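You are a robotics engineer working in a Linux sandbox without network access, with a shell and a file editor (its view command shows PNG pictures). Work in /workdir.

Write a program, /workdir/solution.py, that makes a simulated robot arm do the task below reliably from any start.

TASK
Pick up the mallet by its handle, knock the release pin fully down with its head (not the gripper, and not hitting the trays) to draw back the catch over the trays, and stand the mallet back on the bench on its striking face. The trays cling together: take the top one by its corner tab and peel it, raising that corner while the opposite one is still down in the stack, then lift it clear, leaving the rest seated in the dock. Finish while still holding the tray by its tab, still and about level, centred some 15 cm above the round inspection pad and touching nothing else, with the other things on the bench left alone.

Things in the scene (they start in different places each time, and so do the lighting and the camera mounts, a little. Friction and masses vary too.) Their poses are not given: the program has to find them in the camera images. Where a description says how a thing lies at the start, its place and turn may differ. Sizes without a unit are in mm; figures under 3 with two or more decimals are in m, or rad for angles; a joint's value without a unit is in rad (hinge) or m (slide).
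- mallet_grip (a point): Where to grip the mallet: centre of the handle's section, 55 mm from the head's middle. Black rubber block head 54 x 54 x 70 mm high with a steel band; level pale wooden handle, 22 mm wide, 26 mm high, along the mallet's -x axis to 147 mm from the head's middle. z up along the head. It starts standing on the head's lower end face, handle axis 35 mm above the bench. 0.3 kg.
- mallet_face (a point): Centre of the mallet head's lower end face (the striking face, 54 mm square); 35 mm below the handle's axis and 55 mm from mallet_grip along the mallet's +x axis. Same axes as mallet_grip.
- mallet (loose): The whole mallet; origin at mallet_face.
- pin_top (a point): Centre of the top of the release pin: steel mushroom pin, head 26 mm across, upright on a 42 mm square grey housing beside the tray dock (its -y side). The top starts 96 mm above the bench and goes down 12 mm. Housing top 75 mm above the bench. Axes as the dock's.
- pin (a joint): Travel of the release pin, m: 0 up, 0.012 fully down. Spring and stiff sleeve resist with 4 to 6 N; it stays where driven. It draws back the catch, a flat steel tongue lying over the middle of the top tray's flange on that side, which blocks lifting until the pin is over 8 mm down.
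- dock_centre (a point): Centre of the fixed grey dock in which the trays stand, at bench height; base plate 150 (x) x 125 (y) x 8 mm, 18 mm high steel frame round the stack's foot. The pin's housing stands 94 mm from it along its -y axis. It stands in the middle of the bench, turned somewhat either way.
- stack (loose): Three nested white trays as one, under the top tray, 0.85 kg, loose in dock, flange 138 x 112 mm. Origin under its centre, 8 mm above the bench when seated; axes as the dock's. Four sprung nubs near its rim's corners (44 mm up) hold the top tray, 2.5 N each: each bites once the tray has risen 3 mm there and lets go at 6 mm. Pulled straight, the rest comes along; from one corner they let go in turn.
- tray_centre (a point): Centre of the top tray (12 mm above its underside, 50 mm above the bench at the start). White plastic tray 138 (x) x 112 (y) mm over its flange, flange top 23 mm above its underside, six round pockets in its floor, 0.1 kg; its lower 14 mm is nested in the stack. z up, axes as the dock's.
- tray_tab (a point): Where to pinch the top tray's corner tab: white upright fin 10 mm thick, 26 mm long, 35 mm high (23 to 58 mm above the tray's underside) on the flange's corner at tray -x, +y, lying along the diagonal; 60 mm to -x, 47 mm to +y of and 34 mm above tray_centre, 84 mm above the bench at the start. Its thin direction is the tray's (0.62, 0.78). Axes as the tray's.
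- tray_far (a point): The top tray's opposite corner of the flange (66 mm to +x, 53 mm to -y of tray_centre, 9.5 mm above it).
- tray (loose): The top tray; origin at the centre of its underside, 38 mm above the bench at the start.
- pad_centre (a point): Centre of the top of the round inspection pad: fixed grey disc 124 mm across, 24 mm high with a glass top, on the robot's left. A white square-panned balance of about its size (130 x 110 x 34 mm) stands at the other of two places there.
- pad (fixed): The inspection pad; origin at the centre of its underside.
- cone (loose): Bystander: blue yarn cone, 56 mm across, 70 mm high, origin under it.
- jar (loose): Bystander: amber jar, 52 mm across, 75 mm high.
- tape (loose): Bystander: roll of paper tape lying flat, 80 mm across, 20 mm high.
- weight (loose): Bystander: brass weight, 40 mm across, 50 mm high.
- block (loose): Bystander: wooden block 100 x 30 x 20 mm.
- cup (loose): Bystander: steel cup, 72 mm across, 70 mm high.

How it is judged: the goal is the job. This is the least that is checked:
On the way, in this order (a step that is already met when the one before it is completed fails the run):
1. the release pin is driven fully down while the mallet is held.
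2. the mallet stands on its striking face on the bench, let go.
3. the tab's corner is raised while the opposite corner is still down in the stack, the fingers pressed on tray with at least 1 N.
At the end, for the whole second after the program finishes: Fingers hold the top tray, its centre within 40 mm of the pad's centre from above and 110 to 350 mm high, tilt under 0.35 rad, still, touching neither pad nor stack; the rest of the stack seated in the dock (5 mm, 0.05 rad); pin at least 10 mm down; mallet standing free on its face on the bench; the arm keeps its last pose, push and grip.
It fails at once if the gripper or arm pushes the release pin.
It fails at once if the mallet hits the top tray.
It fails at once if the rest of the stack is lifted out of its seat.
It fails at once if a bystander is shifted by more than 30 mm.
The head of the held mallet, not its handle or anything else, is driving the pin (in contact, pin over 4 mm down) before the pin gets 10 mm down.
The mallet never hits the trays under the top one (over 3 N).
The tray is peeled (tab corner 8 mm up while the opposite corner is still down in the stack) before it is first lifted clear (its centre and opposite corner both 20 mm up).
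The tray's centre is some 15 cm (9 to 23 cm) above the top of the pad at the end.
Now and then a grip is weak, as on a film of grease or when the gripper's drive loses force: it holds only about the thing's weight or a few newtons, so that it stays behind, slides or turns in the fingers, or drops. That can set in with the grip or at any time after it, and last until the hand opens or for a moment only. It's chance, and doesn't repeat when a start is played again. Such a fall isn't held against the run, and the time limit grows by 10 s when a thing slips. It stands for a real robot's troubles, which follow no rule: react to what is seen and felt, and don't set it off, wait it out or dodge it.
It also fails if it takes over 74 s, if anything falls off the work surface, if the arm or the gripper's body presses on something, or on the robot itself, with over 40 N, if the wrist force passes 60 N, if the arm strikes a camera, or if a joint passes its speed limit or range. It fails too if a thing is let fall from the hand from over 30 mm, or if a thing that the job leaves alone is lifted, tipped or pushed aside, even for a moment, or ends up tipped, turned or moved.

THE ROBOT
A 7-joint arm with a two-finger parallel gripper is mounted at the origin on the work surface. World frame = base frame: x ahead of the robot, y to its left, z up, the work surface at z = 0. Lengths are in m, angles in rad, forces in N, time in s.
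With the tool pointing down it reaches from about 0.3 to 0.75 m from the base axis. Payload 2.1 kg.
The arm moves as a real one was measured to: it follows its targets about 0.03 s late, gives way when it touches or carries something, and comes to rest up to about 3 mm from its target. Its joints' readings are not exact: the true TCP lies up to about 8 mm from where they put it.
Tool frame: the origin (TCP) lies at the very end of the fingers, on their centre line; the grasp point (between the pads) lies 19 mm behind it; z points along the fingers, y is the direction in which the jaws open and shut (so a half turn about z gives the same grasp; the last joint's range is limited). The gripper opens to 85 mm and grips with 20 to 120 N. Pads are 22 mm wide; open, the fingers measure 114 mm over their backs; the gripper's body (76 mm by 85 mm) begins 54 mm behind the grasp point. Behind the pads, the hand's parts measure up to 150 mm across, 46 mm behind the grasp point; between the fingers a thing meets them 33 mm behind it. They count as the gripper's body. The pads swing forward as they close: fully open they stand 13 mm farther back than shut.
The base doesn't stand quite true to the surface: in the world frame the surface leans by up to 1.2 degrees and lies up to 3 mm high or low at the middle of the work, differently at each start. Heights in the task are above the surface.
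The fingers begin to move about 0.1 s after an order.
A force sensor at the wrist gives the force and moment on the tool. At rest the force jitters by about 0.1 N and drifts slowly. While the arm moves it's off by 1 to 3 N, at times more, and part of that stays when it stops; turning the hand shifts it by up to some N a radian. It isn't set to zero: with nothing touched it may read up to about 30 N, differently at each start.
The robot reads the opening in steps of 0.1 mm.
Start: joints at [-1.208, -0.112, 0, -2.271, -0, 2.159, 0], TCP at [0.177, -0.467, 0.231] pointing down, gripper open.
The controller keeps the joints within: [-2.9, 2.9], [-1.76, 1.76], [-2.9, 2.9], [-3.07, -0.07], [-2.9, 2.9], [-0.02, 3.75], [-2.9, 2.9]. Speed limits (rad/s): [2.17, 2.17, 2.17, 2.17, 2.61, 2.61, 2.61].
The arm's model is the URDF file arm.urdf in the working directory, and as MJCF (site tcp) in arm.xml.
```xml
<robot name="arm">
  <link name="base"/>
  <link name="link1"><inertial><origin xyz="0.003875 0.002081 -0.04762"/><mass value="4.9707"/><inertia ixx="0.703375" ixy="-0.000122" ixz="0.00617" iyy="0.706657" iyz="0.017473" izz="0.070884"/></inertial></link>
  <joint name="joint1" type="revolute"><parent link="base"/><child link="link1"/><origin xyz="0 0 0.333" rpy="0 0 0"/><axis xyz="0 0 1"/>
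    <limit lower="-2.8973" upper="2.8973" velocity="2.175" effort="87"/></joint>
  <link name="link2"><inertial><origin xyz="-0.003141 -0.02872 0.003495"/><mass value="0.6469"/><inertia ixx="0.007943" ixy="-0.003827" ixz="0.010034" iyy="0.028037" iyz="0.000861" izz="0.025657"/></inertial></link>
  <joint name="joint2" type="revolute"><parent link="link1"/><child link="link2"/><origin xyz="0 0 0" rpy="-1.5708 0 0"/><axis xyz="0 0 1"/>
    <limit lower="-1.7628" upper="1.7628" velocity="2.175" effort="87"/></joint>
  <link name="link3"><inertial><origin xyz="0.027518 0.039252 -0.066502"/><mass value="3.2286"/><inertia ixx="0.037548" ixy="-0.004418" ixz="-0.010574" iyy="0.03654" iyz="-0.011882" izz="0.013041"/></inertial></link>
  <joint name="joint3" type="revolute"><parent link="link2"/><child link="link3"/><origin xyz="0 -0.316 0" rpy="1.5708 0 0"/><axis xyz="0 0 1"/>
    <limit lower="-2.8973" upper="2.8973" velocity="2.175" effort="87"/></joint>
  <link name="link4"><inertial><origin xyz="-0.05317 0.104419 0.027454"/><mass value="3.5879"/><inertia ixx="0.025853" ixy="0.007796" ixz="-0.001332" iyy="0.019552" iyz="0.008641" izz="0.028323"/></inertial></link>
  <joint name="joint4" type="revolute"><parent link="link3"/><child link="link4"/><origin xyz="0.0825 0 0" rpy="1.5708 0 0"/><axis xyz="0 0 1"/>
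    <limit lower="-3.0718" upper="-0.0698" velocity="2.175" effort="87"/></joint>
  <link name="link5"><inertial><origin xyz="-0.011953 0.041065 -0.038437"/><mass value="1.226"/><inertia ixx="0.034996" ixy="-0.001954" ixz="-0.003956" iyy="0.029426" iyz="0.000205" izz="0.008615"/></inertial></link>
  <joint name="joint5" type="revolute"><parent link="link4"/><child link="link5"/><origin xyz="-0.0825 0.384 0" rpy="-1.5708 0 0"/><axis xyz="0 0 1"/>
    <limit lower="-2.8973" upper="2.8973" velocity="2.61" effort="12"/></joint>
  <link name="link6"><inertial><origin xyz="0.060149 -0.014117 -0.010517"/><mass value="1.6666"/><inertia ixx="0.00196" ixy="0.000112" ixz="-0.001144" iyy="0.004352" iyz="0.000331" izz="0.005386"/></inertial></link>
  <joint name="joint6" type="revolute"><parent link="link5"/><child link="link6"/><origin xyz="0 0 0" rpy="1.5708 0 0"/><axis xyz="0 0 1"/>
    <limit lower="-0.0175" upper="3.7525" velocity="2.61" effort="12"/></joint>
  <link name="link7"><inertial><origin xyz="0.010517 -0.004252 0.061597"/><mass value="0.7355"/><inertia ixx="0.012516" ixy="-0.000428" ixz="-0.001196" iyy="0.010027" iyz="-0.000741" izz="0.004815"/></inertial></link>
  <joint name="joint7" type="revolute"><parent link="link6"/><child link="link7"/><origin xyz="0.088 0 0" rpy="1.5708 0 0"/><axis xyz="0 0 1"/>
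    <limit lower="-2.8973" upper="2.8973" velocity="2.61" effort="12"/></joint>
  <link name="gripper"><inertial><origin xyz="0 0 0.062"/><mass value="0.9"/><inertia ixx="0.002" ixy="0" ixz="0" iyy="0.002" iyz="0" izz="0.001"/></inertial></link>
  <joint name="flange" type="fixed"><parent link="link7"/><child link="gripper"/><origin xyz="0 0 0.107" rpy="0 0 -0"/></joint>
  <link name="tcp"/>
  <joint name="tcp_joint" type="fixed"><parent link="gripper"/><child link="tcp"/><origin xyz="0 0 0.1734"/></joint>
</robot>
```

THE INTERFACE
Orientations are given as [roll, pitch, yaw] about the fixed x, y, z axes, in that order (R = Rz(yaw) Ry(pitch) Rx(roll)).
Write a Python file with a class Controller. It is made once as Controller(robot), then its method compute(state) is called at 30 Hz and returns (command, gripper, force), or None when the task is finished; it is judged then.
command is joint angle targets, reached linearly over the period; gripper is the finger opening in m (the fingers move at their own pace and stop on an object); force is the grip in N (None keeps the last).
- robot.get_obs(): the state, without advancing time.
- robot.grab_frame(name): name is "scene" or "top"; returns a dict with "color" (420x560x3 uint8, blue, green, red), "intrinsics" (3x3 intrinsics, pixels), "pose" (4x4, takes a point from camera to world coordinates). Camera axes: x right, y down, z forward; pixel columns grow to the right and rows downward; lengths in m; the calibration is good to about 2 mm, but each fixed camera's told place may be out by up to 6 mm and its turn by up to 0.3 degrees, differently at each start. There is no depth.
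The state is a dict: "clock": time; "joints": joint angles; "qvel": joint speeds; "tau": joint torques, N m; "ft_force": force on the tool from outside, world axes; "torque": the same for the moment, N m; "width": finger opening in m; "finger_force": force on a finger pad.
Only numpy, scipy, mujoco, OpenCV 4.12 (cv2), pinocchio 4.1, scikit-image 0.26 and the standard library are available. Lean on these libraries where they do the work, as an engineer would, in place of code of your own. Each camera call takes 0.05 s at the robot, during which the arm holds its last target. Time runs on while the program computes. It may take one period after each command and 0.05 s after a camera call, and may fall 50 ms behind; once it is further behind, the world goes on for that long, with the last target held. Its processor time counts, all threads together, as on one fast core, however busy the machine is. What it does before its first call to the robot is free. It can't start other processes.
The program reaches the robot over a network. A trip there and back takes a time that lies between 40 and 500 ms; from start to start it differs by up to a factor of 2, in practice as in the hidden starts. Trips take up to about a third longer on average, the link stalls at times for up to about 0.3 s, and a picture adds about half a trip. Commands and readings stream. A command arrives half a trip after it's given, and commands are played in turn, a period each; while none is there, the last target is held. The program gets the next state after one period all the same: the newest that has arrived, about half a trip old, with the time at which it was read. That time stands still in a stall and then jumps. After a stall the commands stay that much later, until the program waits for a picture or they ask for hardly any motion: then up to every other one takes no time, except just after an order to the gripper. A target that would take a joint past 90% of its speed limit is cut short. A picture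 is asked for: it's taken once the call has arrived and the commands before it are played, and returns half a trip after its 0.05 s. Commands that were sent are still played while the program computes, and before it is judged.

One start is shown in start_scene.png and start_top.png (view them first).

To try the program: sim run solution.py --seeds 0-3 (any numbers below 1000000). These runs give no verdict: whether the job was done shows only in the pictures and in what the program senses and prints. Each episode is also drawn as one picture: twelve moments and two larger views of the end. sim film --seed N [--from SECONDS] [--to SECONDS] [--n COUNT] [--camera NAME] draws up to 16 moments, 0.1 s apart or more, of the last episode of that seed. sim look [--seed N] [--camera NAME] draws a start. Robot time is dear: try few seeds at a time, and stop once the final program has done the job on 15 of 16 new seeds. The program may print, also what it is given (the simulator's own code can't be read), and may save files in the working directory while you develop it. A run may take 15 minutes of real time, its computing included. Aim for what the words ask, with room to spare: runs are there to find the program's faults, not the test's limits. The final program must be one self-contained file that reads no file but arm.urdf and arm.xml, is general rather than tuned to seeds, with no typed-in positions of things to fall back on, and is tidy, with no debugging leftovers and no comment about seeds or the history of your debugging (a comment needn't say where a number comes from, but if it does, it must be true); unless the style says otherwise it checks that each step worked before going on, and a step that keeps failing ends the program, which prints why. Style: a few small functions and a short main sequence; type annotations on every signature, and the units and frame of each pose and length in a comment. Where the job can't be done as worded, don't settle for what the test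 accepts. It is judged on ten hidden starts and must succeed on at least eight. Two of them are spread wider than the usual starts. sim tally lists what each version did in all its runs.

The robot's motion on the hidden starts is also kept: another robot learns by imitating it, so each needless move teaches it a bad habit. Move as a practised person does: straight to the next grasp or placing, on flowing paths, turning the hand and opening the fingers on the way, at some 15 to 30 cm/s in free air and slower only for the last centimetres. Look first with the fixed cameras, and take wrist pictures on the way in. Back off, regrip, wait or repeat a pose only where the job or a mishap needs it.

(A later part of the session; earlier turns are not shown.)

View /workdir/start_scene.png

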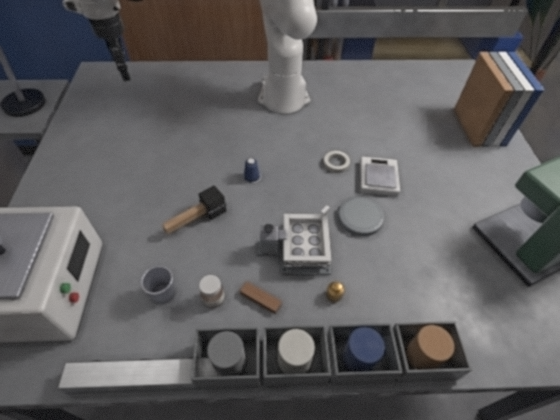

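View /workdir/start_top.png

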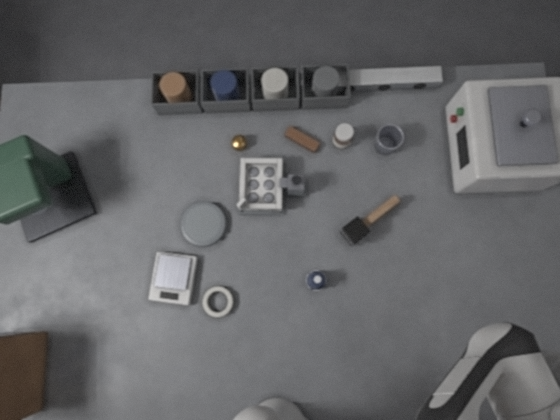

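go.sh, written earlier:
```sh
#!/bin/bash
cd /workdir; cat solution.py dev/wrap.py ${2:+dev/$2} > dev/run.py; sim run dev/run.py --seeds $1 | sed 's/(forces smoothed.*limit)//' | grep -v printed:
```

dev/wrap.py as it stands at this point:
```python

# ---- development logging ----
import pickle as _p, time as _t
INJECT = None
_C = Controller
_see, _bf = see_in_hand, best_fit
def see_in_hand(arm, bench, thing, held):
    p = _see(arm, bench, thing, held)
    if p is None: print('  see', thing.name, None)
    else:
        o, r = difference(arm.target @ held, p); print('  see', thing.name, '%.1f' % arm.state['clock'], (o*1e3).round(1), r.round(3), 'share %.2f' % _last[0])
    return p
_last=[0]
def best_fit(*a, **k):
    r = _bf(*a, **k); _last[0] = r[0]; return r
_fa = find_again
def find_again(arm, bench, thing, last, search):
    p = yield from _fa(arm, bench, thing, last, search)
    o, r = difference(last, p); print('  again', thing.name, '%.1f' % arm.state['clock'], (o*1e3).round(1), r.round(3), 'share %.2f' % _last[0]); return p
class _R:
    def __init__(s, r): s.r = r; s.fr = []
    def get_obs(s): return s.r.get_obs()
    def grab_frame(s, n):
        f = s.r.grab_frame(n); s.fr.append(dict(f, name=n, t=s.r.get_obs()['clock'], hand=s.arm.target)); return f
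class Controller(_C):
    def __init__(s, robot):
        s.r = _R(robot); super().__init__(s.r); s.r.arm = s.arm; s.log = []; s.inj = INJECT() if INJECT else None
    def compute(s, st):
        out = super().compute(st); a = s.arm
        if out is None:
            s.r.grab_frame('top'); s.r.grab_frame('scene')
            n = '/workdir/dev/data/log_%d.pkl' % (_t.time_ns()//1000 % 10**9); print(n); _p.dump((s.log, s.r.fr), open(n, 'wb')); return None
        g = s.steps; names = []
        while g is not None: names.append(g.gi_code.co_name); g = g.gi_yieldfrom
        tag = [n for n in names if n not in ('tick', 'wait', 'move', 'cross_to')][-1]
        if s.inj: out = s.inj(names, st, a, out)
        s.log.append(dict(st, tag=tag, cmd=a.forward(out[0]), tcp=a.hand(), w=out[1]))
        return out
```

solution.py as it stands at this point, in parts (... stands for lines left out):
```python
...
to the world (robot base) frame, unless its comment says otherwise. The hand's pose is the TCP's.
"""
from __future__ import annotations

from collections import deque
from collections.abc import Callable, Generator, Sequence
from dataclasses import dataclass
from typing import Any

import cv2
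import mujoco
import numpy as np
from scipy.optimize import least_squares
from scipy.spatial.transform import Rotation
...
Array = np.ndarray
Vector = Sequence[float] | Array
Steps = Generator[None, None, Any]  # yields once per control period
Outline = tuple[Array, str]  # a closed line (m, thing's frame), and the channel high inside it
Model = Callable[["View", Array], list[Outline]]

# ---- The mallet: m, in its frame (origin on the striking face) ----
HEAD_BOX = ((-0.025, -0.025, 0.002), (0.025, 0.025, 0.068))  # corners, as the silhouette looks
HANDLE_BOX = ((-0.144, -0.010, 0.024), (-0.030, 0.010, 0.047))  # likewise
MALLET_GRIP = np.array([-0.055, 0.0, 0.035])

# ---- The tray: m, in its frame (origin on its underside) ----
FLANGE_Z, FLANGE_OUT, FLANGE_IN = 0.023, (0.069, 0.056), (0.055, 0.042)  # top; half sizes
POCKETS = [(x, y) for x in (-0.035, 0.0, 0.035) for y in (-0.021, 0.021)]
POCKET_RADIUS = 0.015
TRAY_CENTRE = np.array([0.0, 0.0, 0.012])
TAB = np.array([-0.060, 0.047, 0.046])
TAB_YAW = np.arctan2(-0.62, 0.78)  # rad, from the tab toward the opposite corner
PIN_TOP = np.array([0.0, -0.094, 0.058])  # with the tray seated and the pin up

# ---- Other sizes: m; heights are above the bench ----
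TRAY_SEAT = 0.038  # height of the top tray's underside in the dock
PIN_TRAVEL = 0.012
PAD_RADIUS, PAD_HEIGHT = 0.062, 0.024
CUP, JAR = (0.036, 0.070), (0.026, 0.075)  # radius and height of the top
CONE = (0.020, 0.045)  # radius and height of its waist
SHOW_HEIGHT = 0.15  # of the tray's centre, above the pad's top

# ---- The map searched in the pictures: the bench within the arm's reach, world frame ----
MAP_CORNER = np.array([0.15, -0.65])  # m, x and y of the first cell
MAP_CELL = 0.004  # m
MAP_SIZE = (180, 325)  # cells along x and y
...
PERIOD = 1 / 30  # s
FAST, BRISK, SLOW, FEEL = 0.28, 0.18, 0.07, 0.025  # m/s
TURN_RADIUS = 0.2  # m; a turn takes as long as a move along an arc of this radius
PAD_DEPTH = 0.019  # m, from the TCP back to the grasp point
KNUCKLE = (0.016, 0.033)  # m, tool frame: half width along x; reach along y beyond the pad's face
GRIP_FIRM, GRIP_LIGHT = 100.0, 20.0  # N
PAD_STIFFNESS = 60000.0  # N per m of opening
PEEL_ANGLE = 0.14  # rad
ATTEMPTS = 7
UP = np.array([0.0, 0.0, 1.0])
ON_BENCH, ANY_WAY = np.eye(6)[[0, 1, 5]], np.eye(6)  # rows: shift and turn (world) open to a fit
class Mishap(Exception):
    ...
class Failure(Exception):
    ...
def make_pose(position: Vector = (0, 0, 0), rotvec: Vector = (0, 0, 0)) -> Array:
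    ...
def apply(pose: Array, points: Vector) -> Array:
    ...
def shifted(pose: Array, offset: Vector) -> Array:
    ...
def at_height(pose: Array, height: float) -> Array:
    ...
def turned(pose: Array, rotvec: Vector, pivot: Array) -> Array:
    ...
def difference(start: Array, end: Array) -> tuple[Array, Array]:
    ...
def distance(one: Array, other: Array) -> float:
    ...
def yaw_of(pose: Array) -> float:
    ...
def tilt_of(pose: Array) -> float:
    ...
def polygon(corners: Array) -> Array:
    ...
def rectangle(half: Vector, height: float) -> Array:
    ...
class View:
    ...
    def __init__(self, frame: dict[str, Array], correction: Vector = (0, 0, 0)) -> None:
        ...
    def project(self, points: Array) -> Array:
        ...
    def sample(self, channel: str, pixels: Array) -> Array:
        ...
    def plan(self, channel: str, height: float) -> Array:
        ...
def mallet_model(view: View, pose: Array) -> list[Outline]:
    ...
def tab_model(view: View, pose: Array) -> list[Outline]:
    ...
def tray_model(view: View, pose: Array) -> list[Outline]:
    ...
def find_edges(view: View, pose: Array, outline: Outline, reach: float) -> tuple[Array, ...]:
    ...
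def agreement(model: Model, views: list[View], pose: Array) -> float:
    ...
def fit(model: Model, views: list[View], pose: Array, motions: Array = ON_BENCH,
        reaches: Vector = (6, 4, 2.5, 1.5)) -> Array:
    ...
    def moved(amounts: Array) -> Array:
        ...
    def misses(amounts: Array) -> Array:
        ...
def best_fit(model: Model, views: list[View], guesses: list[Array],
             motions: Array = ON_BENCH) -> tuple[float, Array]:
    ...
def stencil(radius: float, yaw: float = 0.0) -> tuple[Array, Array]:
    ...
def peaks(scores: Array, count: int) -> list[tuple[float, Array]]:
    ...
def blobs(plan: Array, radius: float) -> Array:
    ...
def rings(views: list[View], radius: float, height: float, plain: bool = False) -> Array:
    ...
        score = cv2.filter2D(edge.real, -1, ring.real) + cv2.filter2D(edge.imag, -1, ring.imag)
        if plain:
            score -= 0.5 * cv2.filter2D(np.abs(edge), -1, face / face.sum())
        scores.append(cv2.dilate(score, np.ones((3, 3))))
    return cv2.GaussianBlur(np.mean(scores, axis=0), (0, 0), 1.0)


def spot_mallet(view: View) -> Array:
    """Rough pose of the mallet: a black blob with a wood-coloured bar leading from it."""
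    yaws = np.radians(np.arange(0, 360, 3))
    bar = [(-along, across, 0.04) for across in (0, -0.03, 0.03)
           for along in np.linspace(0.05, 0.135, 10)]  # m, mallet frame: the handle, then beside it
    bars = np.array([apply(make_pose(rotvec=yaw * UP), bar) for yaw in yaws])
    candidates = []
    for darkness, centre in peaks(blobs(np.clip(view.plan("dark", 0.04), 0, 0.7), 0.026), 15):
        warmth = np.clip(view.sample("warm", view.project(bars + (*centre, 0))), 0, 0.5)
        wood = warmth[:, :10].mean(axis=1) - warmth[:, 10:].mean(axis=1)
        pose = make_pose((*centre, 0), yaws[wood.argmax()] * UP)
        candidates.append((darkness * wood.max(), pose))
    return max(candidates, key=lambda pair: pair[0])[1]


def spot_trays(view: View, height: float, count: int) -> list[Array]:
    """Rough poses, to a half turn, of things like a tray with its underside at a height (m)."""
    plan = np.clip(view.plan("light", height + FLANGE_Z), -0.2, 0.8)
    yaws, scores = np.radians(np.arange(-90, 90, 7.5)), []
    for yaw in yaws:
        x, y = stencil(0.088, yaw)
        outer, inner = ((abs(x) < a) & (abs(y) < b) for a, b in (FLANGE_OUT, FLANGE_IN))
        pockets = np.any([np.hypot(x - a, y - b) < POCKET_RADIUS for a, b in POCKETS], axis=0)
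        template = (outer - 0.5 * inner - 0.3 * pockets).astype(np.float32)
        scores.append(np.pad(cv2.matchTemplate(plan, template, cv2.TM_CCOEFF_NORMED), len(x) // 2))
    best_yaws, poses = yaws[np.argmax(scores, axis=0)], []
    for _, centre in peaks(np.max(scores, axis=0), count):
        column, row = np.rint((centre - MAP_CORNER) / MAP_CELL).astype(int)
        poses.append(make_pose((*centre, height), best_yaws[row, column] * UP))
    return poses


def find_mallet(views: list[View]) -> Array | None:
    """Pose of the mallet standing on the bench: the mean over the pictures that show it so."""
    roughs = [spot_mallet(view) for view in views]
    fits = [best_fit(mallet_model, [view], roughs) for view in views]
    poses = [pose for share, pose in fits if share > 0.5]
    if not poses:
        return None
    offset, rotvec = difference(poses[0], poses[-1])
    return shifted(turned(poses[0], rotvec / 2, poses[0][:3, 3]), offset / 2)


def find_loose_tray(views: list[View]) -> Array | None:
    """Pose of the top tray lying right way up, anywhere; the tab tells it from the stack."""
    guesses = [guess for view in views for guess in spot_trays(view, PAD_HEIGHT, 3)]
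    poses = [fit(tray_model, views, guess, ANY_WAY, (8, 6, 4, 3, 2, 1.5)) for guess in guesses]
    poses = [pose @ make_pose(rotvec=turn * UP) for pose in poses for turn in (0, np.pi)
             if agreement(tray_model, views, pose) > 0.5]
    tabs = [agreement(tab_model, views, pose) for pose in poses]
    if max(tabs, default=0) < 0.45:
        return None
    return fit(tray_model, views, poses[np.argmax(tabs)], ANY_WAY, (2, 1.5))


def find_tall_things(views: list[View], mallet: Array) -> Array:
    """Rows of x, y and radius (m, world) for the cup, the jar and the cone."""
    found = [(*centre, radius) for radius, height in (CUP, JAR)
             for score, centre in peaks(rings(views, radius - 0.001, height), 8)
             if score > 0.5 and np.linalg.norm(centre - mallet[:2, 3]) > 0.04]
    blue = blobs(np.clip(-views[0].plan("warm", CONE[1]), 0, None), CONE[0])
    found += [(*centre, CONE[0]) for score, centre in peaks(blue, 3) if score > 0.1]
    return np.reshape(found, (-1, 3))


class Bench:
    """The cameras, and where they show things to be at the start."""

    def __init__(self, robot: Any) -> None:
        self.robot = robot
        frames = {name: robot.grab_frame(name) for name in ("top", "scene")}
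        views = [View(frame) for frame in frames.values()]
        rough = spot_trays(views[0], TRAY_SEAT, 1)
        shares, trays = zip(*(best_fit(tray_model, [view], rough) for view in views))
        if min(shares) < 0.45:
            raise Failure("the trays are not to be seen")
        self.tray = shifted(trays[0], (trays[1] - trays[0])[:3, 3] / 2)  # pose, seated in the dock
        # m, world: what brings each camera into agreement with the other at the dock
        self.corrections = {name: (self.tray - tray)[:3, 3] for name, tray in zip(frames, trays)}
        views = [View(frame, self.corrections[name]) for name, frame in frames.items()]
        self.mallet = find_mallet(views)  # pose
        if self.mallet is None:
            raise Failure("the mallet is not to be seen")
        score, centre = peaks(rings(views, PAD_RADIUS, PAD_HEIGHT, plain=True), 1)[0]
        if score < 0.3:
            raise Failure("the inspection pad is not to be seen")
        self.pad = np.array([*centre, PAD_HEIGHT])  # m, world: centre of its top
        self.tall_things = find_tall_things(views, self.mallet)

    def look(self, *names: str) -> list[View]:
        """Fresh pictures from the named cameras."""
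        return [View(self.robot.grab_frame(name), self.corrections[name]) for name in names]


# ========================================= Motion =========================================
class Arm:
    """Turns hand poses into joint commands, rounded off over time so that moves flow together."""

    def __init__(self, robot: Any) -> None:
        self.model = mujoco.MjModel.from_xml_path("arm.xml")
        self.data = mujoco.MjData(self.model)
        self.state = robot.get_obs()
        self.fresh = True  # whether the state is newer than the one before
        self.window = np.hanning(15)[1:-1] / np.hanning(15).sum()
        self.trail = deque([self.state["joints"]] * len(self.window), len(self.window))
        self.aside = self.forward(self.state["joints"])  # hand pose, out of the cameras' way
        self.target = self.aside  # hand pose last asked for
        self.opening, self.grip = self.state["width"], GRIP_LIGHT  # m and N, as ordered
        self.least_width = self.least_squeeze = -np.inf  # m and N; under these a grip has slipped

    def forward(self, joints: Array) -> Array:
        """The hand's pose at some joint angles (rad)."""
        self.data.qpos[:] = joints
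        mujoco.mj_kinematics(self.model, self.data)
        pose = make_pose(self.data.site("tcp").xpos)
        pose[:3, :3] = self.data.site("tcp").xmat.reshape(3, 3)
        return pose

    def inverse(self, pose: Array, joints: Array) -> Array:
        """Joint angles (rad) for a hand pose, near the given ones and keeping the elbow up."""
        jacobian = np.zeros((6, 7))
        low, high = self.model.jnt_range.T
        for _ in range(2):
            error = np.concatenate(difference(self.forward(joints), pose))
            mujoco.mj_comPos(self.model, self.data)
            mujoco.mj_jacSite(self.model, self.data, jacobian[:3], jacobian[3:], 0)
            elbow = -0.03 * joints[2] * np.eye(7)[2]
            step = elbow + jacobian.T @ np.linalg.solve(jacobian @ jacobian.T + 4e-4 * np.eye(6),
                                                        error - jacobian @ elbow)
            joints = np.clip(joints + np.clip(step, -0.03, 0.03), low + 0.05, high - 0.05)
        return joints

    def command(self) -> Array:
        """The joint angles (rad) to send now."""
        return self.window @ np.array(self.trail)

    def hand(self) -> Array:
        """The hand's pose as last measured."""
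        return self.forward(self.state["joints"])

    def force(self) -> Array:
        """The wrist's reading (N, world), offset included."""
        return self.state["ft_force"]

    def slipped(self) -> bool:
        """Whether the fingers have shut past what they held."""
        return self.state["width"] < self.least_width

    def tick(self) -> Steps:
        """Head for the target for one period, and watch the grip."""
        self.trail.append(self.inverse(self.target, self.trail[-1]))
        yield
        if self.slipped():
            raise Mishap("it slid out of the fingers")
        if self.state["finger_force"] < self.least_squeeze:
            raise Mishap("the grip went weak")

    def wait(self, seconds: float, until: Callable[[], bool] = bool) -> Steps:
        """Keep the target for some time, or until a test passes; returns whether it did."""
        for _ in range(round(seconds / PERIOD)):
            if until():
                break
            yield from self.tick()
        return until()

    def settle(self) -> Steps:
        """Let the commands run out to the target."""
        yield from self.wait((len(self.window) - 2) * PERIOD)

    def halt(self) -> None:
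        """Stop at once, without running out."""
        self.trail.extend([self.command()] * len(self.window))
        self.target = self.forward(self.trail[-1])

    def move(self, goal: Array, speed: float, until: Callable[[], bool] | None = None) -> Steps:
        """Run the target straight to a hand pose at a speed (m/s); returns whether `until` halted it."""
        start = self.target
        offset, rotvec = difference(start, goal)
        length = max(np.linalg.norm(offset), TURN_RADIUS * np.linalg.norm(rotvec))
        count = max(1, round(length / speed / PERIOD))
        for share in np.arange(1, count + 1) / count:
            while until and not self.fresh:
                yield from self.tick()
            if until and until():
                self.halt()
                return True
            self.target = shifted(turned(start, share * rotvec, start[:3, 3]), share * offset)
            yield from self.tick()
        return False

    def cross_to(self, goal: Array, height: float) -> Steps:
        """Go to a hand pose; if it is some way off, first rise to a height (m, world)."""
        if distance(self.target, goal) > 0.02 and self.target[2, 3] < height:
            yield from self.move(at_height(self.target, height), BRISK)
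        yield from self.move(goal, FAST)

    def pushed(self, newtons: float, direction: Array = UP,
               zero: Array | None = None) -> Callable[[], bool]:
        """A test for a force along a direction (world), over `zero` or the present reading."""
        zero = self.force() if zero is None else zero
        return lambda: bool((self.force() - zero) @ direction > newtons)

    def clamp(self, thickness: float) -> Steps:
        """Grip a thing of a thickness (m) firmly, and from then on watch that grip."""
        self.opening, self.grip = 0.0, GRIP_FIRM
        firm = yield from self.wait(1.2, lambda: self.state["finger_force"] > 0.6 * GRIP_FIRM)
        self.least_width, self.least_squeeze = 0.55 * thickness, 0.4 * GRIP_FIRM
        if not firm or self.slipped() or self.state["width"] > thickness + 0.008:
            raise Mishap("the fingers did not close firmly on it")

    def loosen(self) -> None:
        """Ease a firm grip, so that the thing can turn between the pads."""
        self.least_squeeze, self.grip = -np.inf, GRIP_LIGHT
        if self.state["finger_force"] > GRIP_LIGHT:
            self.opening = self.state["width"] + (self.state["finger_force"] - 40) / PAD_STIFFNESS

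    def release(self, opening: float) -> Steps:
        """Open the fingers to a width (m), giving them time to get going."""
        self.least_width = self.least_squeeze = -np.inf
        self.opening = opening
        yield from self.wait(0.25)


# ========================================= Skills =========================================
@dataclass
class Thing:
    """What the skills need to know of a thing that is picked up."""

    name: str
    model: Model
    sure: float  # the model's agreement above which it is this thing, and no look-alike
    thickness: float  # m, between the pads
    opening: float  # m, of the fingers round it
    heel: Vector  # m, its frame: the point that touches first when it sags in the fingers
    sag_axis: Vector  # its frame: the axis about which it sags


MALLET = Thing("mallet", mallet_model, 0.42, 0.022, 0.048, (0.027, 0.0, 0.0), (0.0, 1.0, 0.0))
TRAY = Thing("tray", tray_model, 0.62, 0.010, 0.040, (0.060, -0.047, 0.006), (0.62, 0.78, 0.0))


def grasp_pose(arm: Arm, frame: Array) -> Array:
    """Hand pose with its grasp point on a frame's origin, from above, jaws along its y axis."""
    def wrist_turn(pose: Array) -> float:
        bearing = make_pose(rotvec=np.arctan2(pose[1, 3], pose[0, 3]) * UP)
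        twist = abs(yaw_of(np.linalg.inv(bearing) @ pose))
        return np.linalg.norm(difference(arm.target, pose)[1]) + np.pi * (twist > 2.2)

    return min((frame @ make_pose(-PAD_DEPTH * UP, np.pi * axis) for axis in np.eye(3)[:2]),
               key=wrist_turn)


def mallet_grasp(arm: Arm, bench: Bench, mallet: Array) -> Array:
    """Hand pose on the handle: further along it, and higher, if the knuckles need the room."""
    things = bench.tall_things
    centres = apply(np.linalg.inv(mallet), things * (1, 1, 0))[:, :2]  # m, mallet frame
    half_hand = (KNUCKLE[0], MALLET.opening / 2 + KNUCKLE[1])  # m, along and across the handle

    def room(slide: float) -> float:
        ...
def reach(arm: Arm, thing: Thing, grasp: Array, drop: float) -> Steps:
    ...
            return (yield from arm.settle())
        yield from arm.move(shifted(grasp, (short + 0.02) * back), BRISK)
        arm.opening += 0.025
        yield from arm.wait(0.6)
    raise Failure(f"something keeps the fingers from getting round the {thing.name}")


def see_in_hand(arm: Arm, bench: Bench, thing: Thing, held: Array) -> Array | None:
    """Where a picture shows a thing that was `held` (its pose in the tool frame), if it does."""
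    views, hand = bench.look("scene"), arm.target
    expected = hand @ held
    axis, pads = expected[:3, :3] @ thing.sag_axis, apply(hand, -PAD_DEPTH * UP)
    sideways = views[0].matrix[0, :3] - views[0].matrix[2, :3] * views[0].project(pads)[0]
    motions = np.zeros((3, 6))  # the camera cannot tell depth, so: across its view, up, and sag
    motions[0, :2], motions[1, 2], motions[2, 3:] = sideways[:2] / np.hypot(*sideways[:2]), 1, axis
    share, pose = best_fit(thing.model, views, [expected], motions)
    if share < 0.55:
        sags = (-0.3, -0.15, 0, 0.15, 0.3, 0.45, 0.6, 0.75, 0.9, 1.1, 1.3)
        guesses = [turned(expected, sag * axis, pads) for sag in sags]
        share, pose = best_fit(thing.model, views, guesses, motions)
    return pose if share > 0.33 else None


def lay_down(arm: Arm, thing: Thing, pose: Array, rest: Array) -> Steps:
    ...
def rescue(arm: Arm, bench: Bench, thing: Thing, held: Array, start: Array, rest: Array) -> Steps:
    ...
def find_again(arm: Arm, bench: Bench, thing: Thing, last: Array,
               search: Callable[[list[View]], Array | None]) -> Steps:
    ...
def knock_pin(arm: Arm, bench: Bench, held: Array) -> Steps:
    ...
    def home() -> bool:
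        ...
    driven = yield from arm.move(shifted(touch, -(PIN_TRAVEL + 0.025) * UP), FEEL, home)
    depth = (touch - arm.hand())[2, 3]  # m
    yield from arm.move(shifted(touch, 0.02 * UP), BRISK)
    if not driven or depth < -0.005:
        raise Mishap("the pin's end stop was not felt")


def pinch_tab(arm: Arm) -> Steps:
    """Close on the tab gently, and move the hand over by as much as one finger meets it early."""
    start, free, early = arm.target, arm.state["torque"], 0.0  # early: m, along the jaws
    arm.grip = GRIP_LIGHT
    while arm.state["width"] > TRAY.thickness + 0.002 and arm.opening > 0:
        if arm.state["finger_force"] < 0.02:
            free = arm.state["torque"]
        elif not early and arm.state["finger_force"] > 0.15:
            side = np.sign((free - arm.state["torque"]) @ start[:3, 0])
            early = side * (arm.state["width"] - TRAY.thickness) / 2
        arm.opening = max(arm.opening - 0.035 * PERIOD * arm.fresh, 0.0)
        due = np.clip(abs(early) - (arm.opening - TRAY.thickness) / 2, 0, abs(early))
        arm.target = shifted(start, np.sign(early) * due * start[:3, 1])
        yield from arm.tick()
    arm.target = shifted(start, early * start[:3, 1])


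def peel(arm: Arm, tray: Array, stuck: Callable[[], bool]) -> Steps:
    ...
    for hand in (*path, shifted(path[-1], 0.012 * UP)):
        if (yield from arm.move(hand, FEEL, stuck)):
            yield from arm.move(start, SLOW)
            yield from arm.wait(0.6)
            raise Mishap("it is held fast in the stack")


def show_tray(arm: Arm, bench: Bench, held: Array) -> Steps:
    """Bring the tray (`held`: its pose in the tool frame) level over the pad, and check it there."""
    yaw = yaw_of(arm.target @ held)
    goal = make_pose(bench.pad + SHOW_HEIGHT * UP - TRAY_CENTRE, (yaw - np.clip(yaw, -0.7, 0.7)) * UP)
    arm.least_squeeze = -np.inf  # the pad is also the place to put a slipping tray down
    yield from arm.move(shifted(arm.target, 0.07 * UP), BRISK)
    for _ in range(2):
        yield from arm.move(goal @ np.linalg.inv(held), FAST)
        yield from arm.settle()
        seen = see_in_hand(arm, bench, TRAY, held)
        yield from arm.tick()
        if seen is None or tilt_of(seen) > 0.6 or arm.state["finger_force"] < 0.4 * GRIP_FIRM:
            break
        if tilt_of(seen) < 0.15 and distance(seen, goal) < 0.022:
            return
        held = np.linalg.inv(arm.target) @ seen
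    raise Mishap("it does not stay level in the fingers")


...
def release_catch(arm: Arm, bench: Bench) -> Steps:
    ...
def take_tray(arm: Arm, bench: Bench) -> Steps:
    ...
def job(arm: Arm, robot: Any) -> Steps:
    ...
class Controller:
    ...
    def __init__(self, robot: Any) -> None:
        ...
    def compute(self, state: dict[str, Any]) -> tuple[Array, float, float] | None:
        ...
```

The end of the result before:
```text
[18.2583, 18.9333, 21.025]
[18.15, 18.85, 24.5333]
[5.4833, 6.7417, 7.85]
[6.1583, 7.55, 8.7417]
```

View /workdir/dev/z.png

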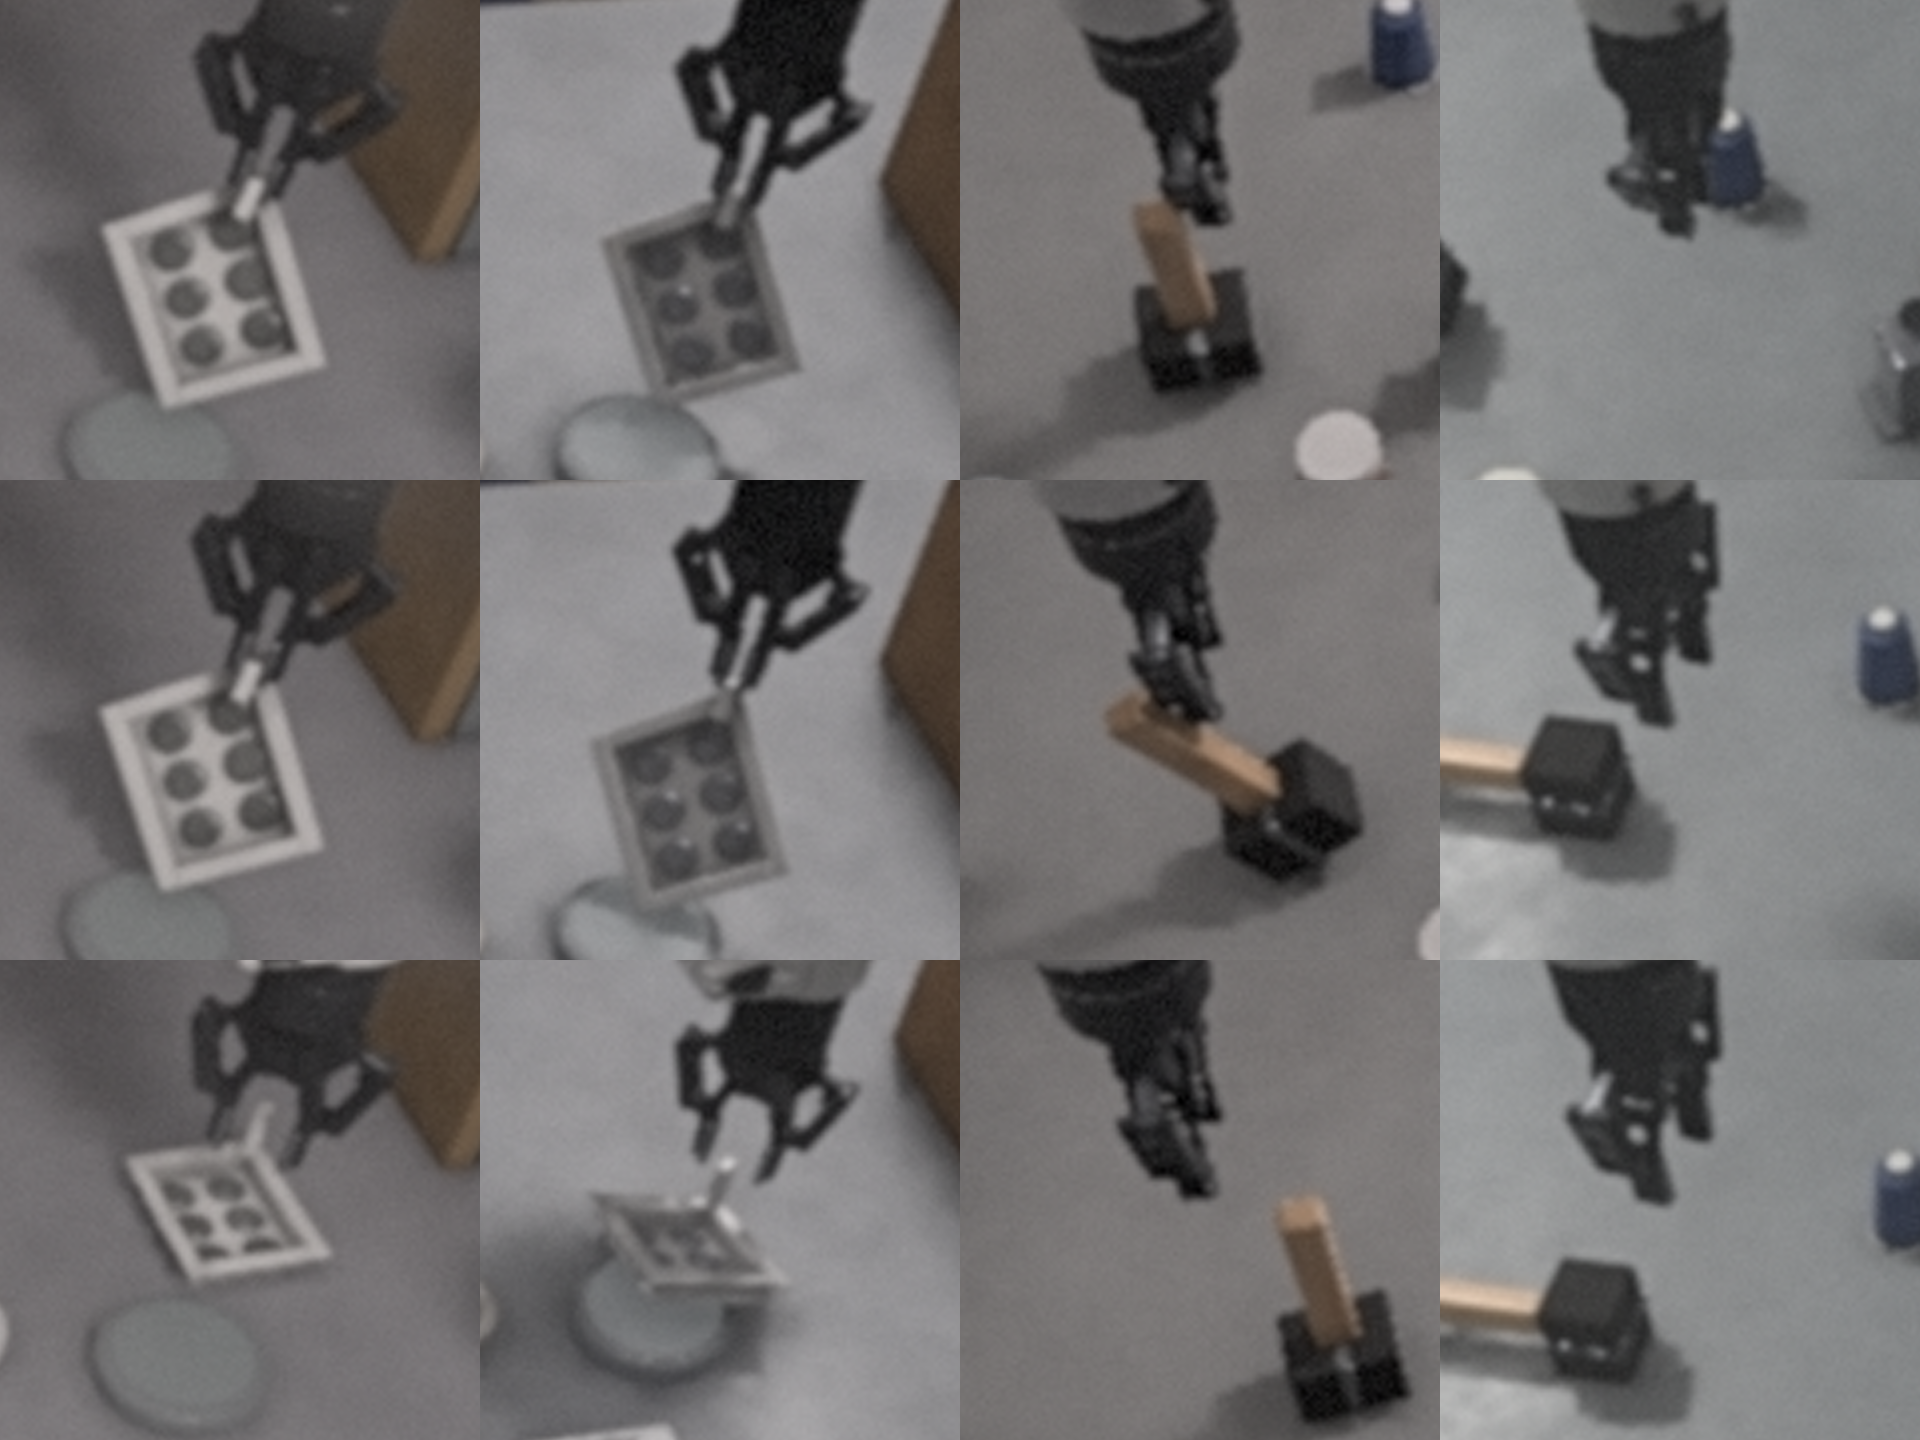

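```bash
cd /workdir; python - <<'E'
s=open('solution.py').read()
def between(a,b,new):
    global s
    i=s.index(a);j=s.index(b,i);s=s[:i]+new+s[j:]
def rep(a,b):
    global s
    assert a in s,a
    s=s.replace(a,b)
rep('''MALLET_GRIP = np.array([-0.055, 0.0, 0.035])
''','''MALLET_GRIP = np.array([-0.055, 0.0, 0.035])
MALLET_HEEL = np.array([0.027, 0.0, 0.0])  # the face's front edge
MALLET_LENGTH = 0.174
''')
rep('''PIN_TOP =''','''TRAY_HEEL = np.array([0.060, -0.047, 0.006])  # the foot of that opposite corner
PIN_TOP =''')
rep('PIN_TRAVEL = 0.012','PIN_TRAVEL, PIN_HOUSING_RADIUS = 0.012, 0.030')
between('def spot_mallet','def spot_trays','''def spot_mallet(view: View, stances: list[Array]) -> Array:
    """Rough pose of the mallet: a black blob with a wood-coloured bar leading from it.

    `stances` are the poses to try, each with the head over the world's origin.
    """
    bar = [(-along, across, 0.035) for across in (0, -0.03, 0.03)
           for along in np.linspace(0.05, 0.135, 10)]  # m, mallet frame: the handle, then beside it
    bars = np.array([apply(stance, bar) for stance in stances])
    candidates = []
    for darkness, centre in peaks(blobs(np.clip(view.plan("dark", 0.04), 0, 0.7), 0.026), 15):
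        warmth = np.clip(view.sample("warm", view.project(bars + (*centre, 0))), 0, 0.5)
        wood = warmth[:, :10].mean(axis=1) - warmth[:, 10:].mean(axis=1)
        candidates.append((darkness * wood.max(), shifted(stances[wood.argmax()], (*centre, 0))))
    return max(candidates, key=lambda pair: pair[0])[1]


def standing() -> list[Array]:
    """Poses of the mallet on its face at the world's origin, turned every way."""
    return [make_pose(rotvec=yaw * UP) for yaw in np.radians(np.arange(0, 360, 3))]


''')
rep('roughs = [spot_mallet(view) for view in views]','roughs = [spot_mallet(view, standing()) for view in views]')
rep('if share > 0.5]\n    if not poses:\n        return None\n    offset','if share > 0.58]\n    if not poses:\n        return None\n    offset')
rep('''def find_loose_tray(''','''def find_fallen_mallet(views: list[View], heading: float) -> Array | None:
    """Pose of the mallet standing, leaning, or on its nose with the handle up.

    Its two end faces look alike: they are told apart by its `heading` (rad, world) when it fell.
    """
    if (pose := find_mallet(views)) is not None:
        return pose
    nose = make_pose((-0.035, 0, 0.027), (0, np.pi / 2, 0))
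    guesses = [spot_mallet(view, stances) for view in views for stances in (
        standing(), *([make_pose(rotvec=(heading + turn) * UP) @ nose] for turn in (-0.7, 0, 0.7)))]
    share, pose = best_fit(mallet_model, views, guesses, ANY_WAY)
    return pose if share > 0.5 else None


def find_loose_tray(''')
rep('''        self.tall_things = find_tall_things(views, self.mallet)
''','''        self.pin = apply(self.tray, PIN_TOP)  # m, world: centre of its top, when up
        self.tall_things = np.array([(*self.pin[:2], PIN_HOUSING_RADIUS),  # m, world: x, y, radius
                                     *find_tall_things(views, self.mallet)])
''')
rep('''mallet: Array) -> Array:
    """Rows of x, y and radius''','''mallet: Array) -> list[Vector]:
    """x, y and radius''')
rep('''    found += [(*centre, CONE[0]) for score, centre in peaks(blue, 3) if score > 0.1]
    return np.reshape(found, (-1, 3))
''','''    return found + [(*centre, CONE[0]) for score, centre in peaks(blue, 3) if score > 0.1]
''')
rep('''    heel: Vector  # m, its frame: the point that touches first when it sags in the fingers
    sag_axis: Vector  # its frame: the axis about which it sags
''','''    sag_axis: Vector  # its frame: the axis about which it would sag between the pads
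''')
rep('(0.027, 0.0, 0.0), (0.0, 1.0','(0.0, 1.0');rep('(0.060, -0.047, 0.006), (0.62','(0.62');rep('TRAY.heel','TRAY_HEEL')
rep('thickness + 0.008:','thickness + 0.002:')
between('def see_in_hand','def pinch_tab','''def sits_well(arm: Arm, thing: Thing, held: Array, views: list[View]) -> bool:
    """Whether each picture shows a thing still as it was `held` (its pose in the tool frame)."""
    expected, pads = arm.target @ held, apply(arm.target, -PAD_DEPTH * UP)
    axis = expected[:3, :3] @ thing.sag_axis
    guesses = [turned(expected, sag * axis, pads) for sag in (0.0, 0.3)]
    for view in views:
        across = np.linalg.svd(view.matrix[:2, :3] - np.outer(view.project(pads), view.matrix[2, :3]))[2]
        motions = np.zeros((3, 6))  # two shifts across the line of sight, and the sag
        motions[:2, :3], motions[2, 3:] = across[:2], axis
        share, pose = best_fit(thing.model, [view], guesses, motions)
        offset, rotvec = difference(expected, pose)
        if share < 0.36 or np.linalg.norm(offset) > 0.022 or np.linalg.norm(rotvec) > 0.18:
            return False
    return True


def rescue(arm: Arm, thing: Thing, grasp: Array, put_down: Steps) -> Steps:
    """After a mishap, get the hand free of a thing that it took at the hand pose `grasp`.

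    One that has hardly left goes back; one that is still held aloft goes by `put_down`.
    """
    arm.least_squeeze = -np.inf
    try:
        if np.linalg.norm((arm.hand() - grasp)[:3, 3]) < 0.025:
            arm.halt()
            yield from arm.wait(0.25)
            yield from arm.move(grasp, 1.5 * FEEL, arm.pushed(12))
        else:
            yield from arm.settle()
            yield from put_down
    except Mishap:
        arm.halt()
    yield from arm.release(thing.opening)
    yield from arm.wait(0.35)


def find_again(arm: Arm, bench: Bench, thing: Thing, places: list[Array],
               search: Callable[[list[View]], Array | None]) -> Steps:
    """The pose of a thing just let go: near one of some likely poses, or wherever a search finds it."""
    share, pose = best_fit(thing.model, bench.look("scene"), places)
    if share > thing.sure and min(distance(pose, place) for place in places) < 0.025:
        return pose
    yield from arm.move(at_height(arm.target, max(arm.target[2, 3], 0.23)), BRISK)
    for clear_view in (False, True):
        if clear_view:
            yield from arm.move(arm.aside, FAST)
        yield from arm.settle()
        if (pose := search(bench.look("top", "scene"))) is not None:
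            return pose
    raise Failure(f"the {thing.name} is nowhere to be seen in a way it could be picked up")


def knock_pin(arm: Arm, bench: Bench, held: Array) -> Steps:
    """Carry the mallet (`held`: its pose in the tool frame) over the pin, and drive the pin home."""
    touch = shifted(arm.target, bench.pin - (arm.target @ held)[:3, 3])  # hand pose, face on the pin
    yield from arm.cross_to(shifted(touch, 0.042 * UP), arm.target[2, 3] + 0.11)
    yield from arm.settle()
    if not sits_well(arm, MALLET, held, bench.look("scene")):
        raise Mishap("it has shifted in the fingers")
    yield from arm.tick()
    zero = arm.force()
    yield from arm.move(shifted(touch, (0.003 - PIN_TRAVEL) * UP), BRISK)
    pushes = deque([0.0], 3)  # N; the blow itself is brief, the pin's end stop lasts

    def home() -> bool:
        pushes.append((arm.force() - zero)[2])
        return min(pushes) > 9 or pushes[-1] > 25

    driven = yield from arm.move(shifted(touch, -(PIN_TRAVEL + 0.025) * UP), FEEL, home)
    depth = (touch - arm.hand())[2, 3]  # m
    yield from arm.move(shifted(touch, 0.02 * UP), BRISK)
    if not driven or depth < -0.005:
        raise Mishap("the pin's end stop was not felt")


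def set_down(arm: Arm, hand: Array, doubt: float = 0.0) -> Steps:
    """Lower the mallet until it touches: at a hand pose, or up to `doubt` (m) above it."""
    above = shifted(hand, doubt * UP)
    yield from arm.cross_to(shifted(above, 0.11 * UP), max(above[2, 3] + 0.11, 0.155))
    yield from arm.move(shifted(above, 0.015 * UP), BRISK)
    yield from arm.move(shifted(above, 0.003 * UP), SLOW)
    if doubt:
        yield from arm.settle()
    yield from arm.move(shifted(hand, -0.012 * UP), FEEL * (1.5 if doubt else 1), arm.pushed(4.5))


def right_mallet(arm: Arm, bench: Bench, mallet: Array) -> Steps:
    """Take a fallen mallet back to its place, turned far enough to drop onto its face."""
    lean = max(tilt_of(mallet) - 0.6, 0.0)  # rad, of the hand toward the handle's end
    grip = MALLET_GRIP - (0.075 * min(lean, 1.0), 0, 0)  # m, mallet frame
    yield from reach(arm, MALLET, grasp_pose(arm, mallet @ make_pose(grip, (0, -lean, 0))), 0.08)
    grasp, held = arm.target, np.linalg.inv(arm.target) @ mallet
    pitch = max(lean - 0.5, 0.0) * bench.mallet[:3, 1]  # rad, world
    landing = turned(bench.mallet, pitch, apply(bench.mallet, MALLET_HEEL)) @ np.linalg.inv(held)
    try:
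        yield from arm.clamp(MALLET.thickness)
        yield from arm.move(shifted(grasp, 0.11 * UP), BRISK)
        yield from set_down(arm, landing, 0.012)
        yield from arm.release(MALLET.opening)
        yield from arm.wait(0.6)
    except Mishap as mishap:
        print(f"Fallen mallet: {mishap}.")
        yield from rescue(arm, MALLET, grasp, set_down(arm, landing, 0.08))


''')
between('def show_tray','def job(','''def show_tray(arm: Arm, bench: Bench, held: Array, goal: Array) -> Steps:
    """Bring the tray (`held`: its pose in the tool frame) to a pose over the pad, and check it there."""
    arm.least_squeeze = -np.inf  # the pad is also the place to put a slipping tray down
    yield from arm.move(shifted(arm.target, 0.07 * UP), BRISK)
    yield from arm.move(goal @ np.linalg.inv(held), FAST)
    yield from arm.settle()
    level = sits_well(arm, TRAY, held, bench.look("top", "scene"))
    yield from arm.tick()
    if not level or arm.state["finger_force"] < 0.4 * GRIP_FIRM:
        raise Mishap("it does not stay level in the fingers")


def lay_tray(arm: Arm, held: Array, rest: Array) -> Steps:
    """Lay the tray at the pose `rest`, however far it sags from how it was `held` (tool frame).

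    The hand follows an arc round the tray's heel, so the tray swings level between eased fingers.
    """
    hand, axis = rest @ np.linalg.inv(held), rest[:3, :3] @ TRAY.sag_axis
    pads = make_pose(apply(hand, -0.012 * UP))
    arc = [shifted(hand, (turned(pads, sag * axis, apply(rest, TRAY_HEEL)) - pads)[:3, 3] + 0.015 * sag * UP)
           for sag in np.linspace(1.2, 0, 9)]
    yield from arm.cross_to(shifted(arc[0], 0.015 * UP), arc[0][2, 3] + 0.015)
    yield from arm.settle()
    arm.loosen()
    jammed = arm.pushed(7)
    for pose in arc:
        if (yield from arm.move(pose, SLOW if pose[2, 3] > hand[2, 3] + 0.01 else 1.5 * FEEL, jammed)):
            return
    yield from arm.settle()


# ======================================== The job ========================================
def release_catch(arm: Arm, bench: Bench) -> Steps:
    """Pick up the mallet, knock the pin down, and stand the mallet where it stood."""
    mallet, pin_down = bench.mallet, False
    for _ in range(ATTEMPTS):
        if tilt_of(mallet) > 0.12 or mallet[2, 3] > 0.012:
            yield from right_mallet(arm, bench, mallet)
            mallet = bench.mallet
        elif pin_down:
            return
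        else:
            yield from reach(arm, MALLET, mallet_grasp(arm, bench, mallet), 0.10)
            grasp = arm.target
            try:
                yield from arm.clamp(MALLET.thickness)
                yield from knock_pin(arm, bench, np.linalg.inv(grasp) @ mallet)
                pin_down = True
                yield from set_down(arm, grasp)
                yield from arm.release(MALLET.opening)
            except Mishap as mishap:
                print(f"Mallet: {mishap}.")
                yield from rescue(arm, MALLET, grasp, set_down(arm, grasp, MALLET_LENGTH - 0.045))
        search = partial(find_fallen_mallet, heading=yaw_of(mallet))
        mallet = yield from find_again(arm, bench, MALLET, [mallet], search)
    raise Failure("the pin could not be knocked down and the mallet stood up")


def take_tray(arm: Arm, bench: Bench) -> Steps:
    """Pinch the tab, peel the tray off the stack, and hold it over the pad."""
    tray = bench.tray
    for _ in range(ATTEMPTS):
        yaw = yaw_of(tray) - np.clip(yaw_of(tray), -0.7, 0.7)  # rad, world: squarer to the robot
        on_pad = make_pose(bench.pad, yaw * UP)
        yield from reach(arm, TRAY, grasp_pose(arm, tray @ make_pose(TAB + 0.007 * UP, TAB_YAW * UP)), 0.065)
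        stuck = arm.pushed(9, -UP)
        yield from pinch_tab(arm)
        grasp, held = arm.target, np.linalg.inv(arm.target) @ tray
        try:
            yield from arm.clamp(TRAY.thickness)
            if distance(tray, bench.tray) < 0.02:
                yield from peel(arm, tray, stuck)
            return (yield from show_tray(arm, bench, held, shifted(on_pad, SHOW_HEIGHT * UP - TRAY_CENTRE)))
        except Mishap as mishap:
            print(f"Tray: {mishap}.")
            rest = on_pad @ make_pose(0.3 * TAB * (1, 1, 0))  # so that its heel lands on the pad
            yield from rescue(arm, TRAY, grasp, lay_tray(arm, held, rest))
            tray = yield from find_again(arm, bench, TRAY, [tray, rest], find_loose_tray)
    raise Failure("the tray could not be brought over the pad")


''')
rep('from typing import Any','from functools import partial\nfrom typing import Any')
open('solution.py','w').write(s)
w=open('dev/wrap.py').read()
i=w.index('_see, _bf');j=w.index('_last=[0]')
w=w[:i]+'''_see, _bf = sits_well, best_fit
def sits_well(arm, thing, held, views):
    _all.clear(); ok = _see(arm, thing, held, views)
    print('  see', thing.name, '%.1f' % arm.state['clock'], ok, *['| %.2f d%.0f r%.2f' % (q, 1e3*np.linalg.norm(difference(arm.target @ held, p)[0]), np.linalg.norm(difference(arm.target @ held, p)[1])) for q, p in _all])
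    return ok
_all=[]
'''+w[j:]
w=w.replace('_last[0] = r[0];','_last[0] = r[0]; _all.append(r);').replace('difference(last, p)','difference(last[0], p)')
open('dev/wrap.py','w').write(w)
E
cd dev; . mk.sh; sed -i 's/st\[.clock.\]>s.t0+.9/st["clock"]>s.t0+.45/' inj.tmpl
mk injA.py knock_pin "0.5+np.random.default_rng().random()*1.4" 99 0.02203 False; ./go.sh 8-13 injA.py
```

```text
seed 8: ran (34.37 s, 0.22 s of it while the program computed)
  peaks : {'wrist_N': 17.27, 'joint_speed': 0.46}
      inject at 4.84
    Mallet: the grip went weak.
      again mallet 7.8 [-10.6  38.3   0. ] [ 0.     0.    -0.288] share 0.75
      see mallet 12.9 True | 0.69 d16 r0.03
      again mallet 17.1 [-3.  3.  0.] [ 0.     0.    -0.026] share 0.58
    Tray: the fingers did not close firmly on it.
      again tray 23.8 [-0.7 -0.8  0. ] [0.    0.    0.009] share 0.80
    Tray: the grip went weak.
      again tray 26.7 [0.3 0.4 0. ] [0.    0.    0.001] share 0.81
      see tray 31.9 True | 0.78 d2 r0.01 | 0.78 d7 r0.00
    Done: the tray is held level over the pad.
    /workdir/dev/data/log_54449304.pkl
seed 9: ran (25.58 s, 0.52 s of it while the program computed)
  peaks : {'wrist_N': 18.39, 'joint_speed': 0.44}
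      inject at 4.76
    Mallet: the grip went weak.
      again mallet 7.2 [60.9 92.7  0. ] [0.    0.    0.471] share 0.66
      see mallet 11.4 True | 0.54 d9 r0.03
      again mallet 15.2 [0.4 1.1 0. ] [0.    0.    0.036] share 0.56
      see tray 23.2 True | 0.62 d4 r0.11 | 0.57 d7 r0.07
    Done: the tray is held level over the pad.
    /workdir/dev/data/log_25850714.pkl
seed 10: ran (22.21 s, 0.28 s of it while the program computed)
  peaks : {'wrist_N': 11.48, 'joint_speed': 0.39}
    Mallet: the grip went weak.
      inject at 4.73
      again mallet 5.3 [0.8 0.1 0. ] [0.    0.    0.004] share 0.54
      see mallet 7.9 True | 0.56 d1 r0.01
      again mallet 11.4 [-0.8  0.   0. ] [0.    0.    0.006] share 0.54
      see tray 19.9 True | 0.61 d3 r0.02 | 0.61 d5 r0.01
    Done: the tray is held level over the pad.
    /workdir/dev/data/log_29576383.pkl
seed 11: ran (30.76 s, 0.38 s of it while the program computed)
  peaks : {'wrist_N': 18.15, 'joint_speed': 0.45}
      inject at 4.79
      see mallet 5.0 True | 0.71 d14 r0.05
    Mallet: the grip went weak.
      again mallet 12.7 [-6.6  1.9  0. ] [ 0.     0.    -0.018] share 0.66
      see mallet 15.7 True | 0.73 d2 r0.01
      again mallet 19.7 [-1.3  0.8  0. ] [0.    0.    0.004] share 0.68
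      see tray 28.4 True | 0.73 d4 r0.05 | 0.66 d4 r0.03
    Done: the tray is held level over the pad.
    /workdir/dev/data/log_35895469.pkl
seed 12: ran (29.88 s, 0.23 s of it while the program computed)
  peaks : {'wrist_N': 19.31, 'joint_speed': 0.36}
      inject at 5.23
    Mallet: the grip went weak.
      again mallet 11.7 [ -7.  -10.9   0. ] [ 0.     0.    -0.169] share 0.70
      see mallet 15.8 True | 0.68 d2 r0.03
      again mallet 19.5 [-3.4  1.4  0. ] [ 0.     0.    -0.037] share 0.67
      see tray 27.5 True | 0.69 d1 r0.07 | 0.80 d5 r0.02
    Done: the tray is held level over the pad.
    /workdir/dev/data/log_93245108.pkl
seed 13: ran (69.08 s, 0.43 s of it while the program computed)
  peaks : {'wrist_N': 18.84, 'joint_speed': 0.58}
      inject at 5.38
      see mallet 5.5 True | 0.62 d6 r0.02
    Mallet: the grip went weak.
      again mallet 7.8 [-114.5   28.9    0. ] [0.    0.    1.034] share 0.66
      see mallet 11.8 True | 0.42 d16 r0.17
      again mallet 15.2 [3.3 8.4 0. ] [ 0.    0.   -0.02] share 0.43
      see tray 22.6 False | 0.56 d3 r0.01 | 0.67 d28 r0.15
    Tray: it does not stay level in the fingers.
      again tray 29.1 [ 92.1 186.3 -14. ] [0.    0.    0.184] share 0.75
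      see tray 31.7 False | 0.54 d0 r0.01 | 0.65 d28 r0.14
    Tray: it does not stay level in the fingers.
      again tray 37.8 [-0.6  0.6  0. ] [ 0.     0.    -0.005] share 0.76
      see tray 40.2 False | 0.56 d3 r0.05 | 0.57 d28 r0.19
    Tray: it does not stay level in the fingers.
      again tray 46.4 [1.7 0.2 0. ] [ 0.    0.   -0.01] share 0.73
      see tray 48.9 False | 0.54 d1 r0.03 | 0.60 d28 r0.15
    Tray: it does not stay level in the fingers.
      again tray 54.9 [-2.2 -0.5  0. ] [0.    0.    0.017] share 0.77
      see tray 57.4 False | 0.55 d1 r0.01 | 0.62 d28 r0.13
    Tray: it does not stay level in the fingers.
      again tray 63.5 [0.6 0.4 0. ] [ 0.     0.    -0.009] share 0.75
      see tray 66.5 True | 0.53 d1 r0.02 | 0.63 d4 r0.08
    Done: the tray is held level over the pad.
    /workdir/dev/data/log_166611665.pkl
seed 8 drawn, picture: /workdir/pics/film_49_8.png
seed 9 drawn, picture: /workdir/pics/film_49_9.png
seed 10 drawn, picture: /workdir/pics/film_49_10.png
seed 11 drawn, picture: /workdir/pics/film_49_11.png
seed 12 drawn, picture: /workdir/pics/film_49_12.png
seed 13 drawn, picture: /workdir/pics/film_49_13.png
6 run
```

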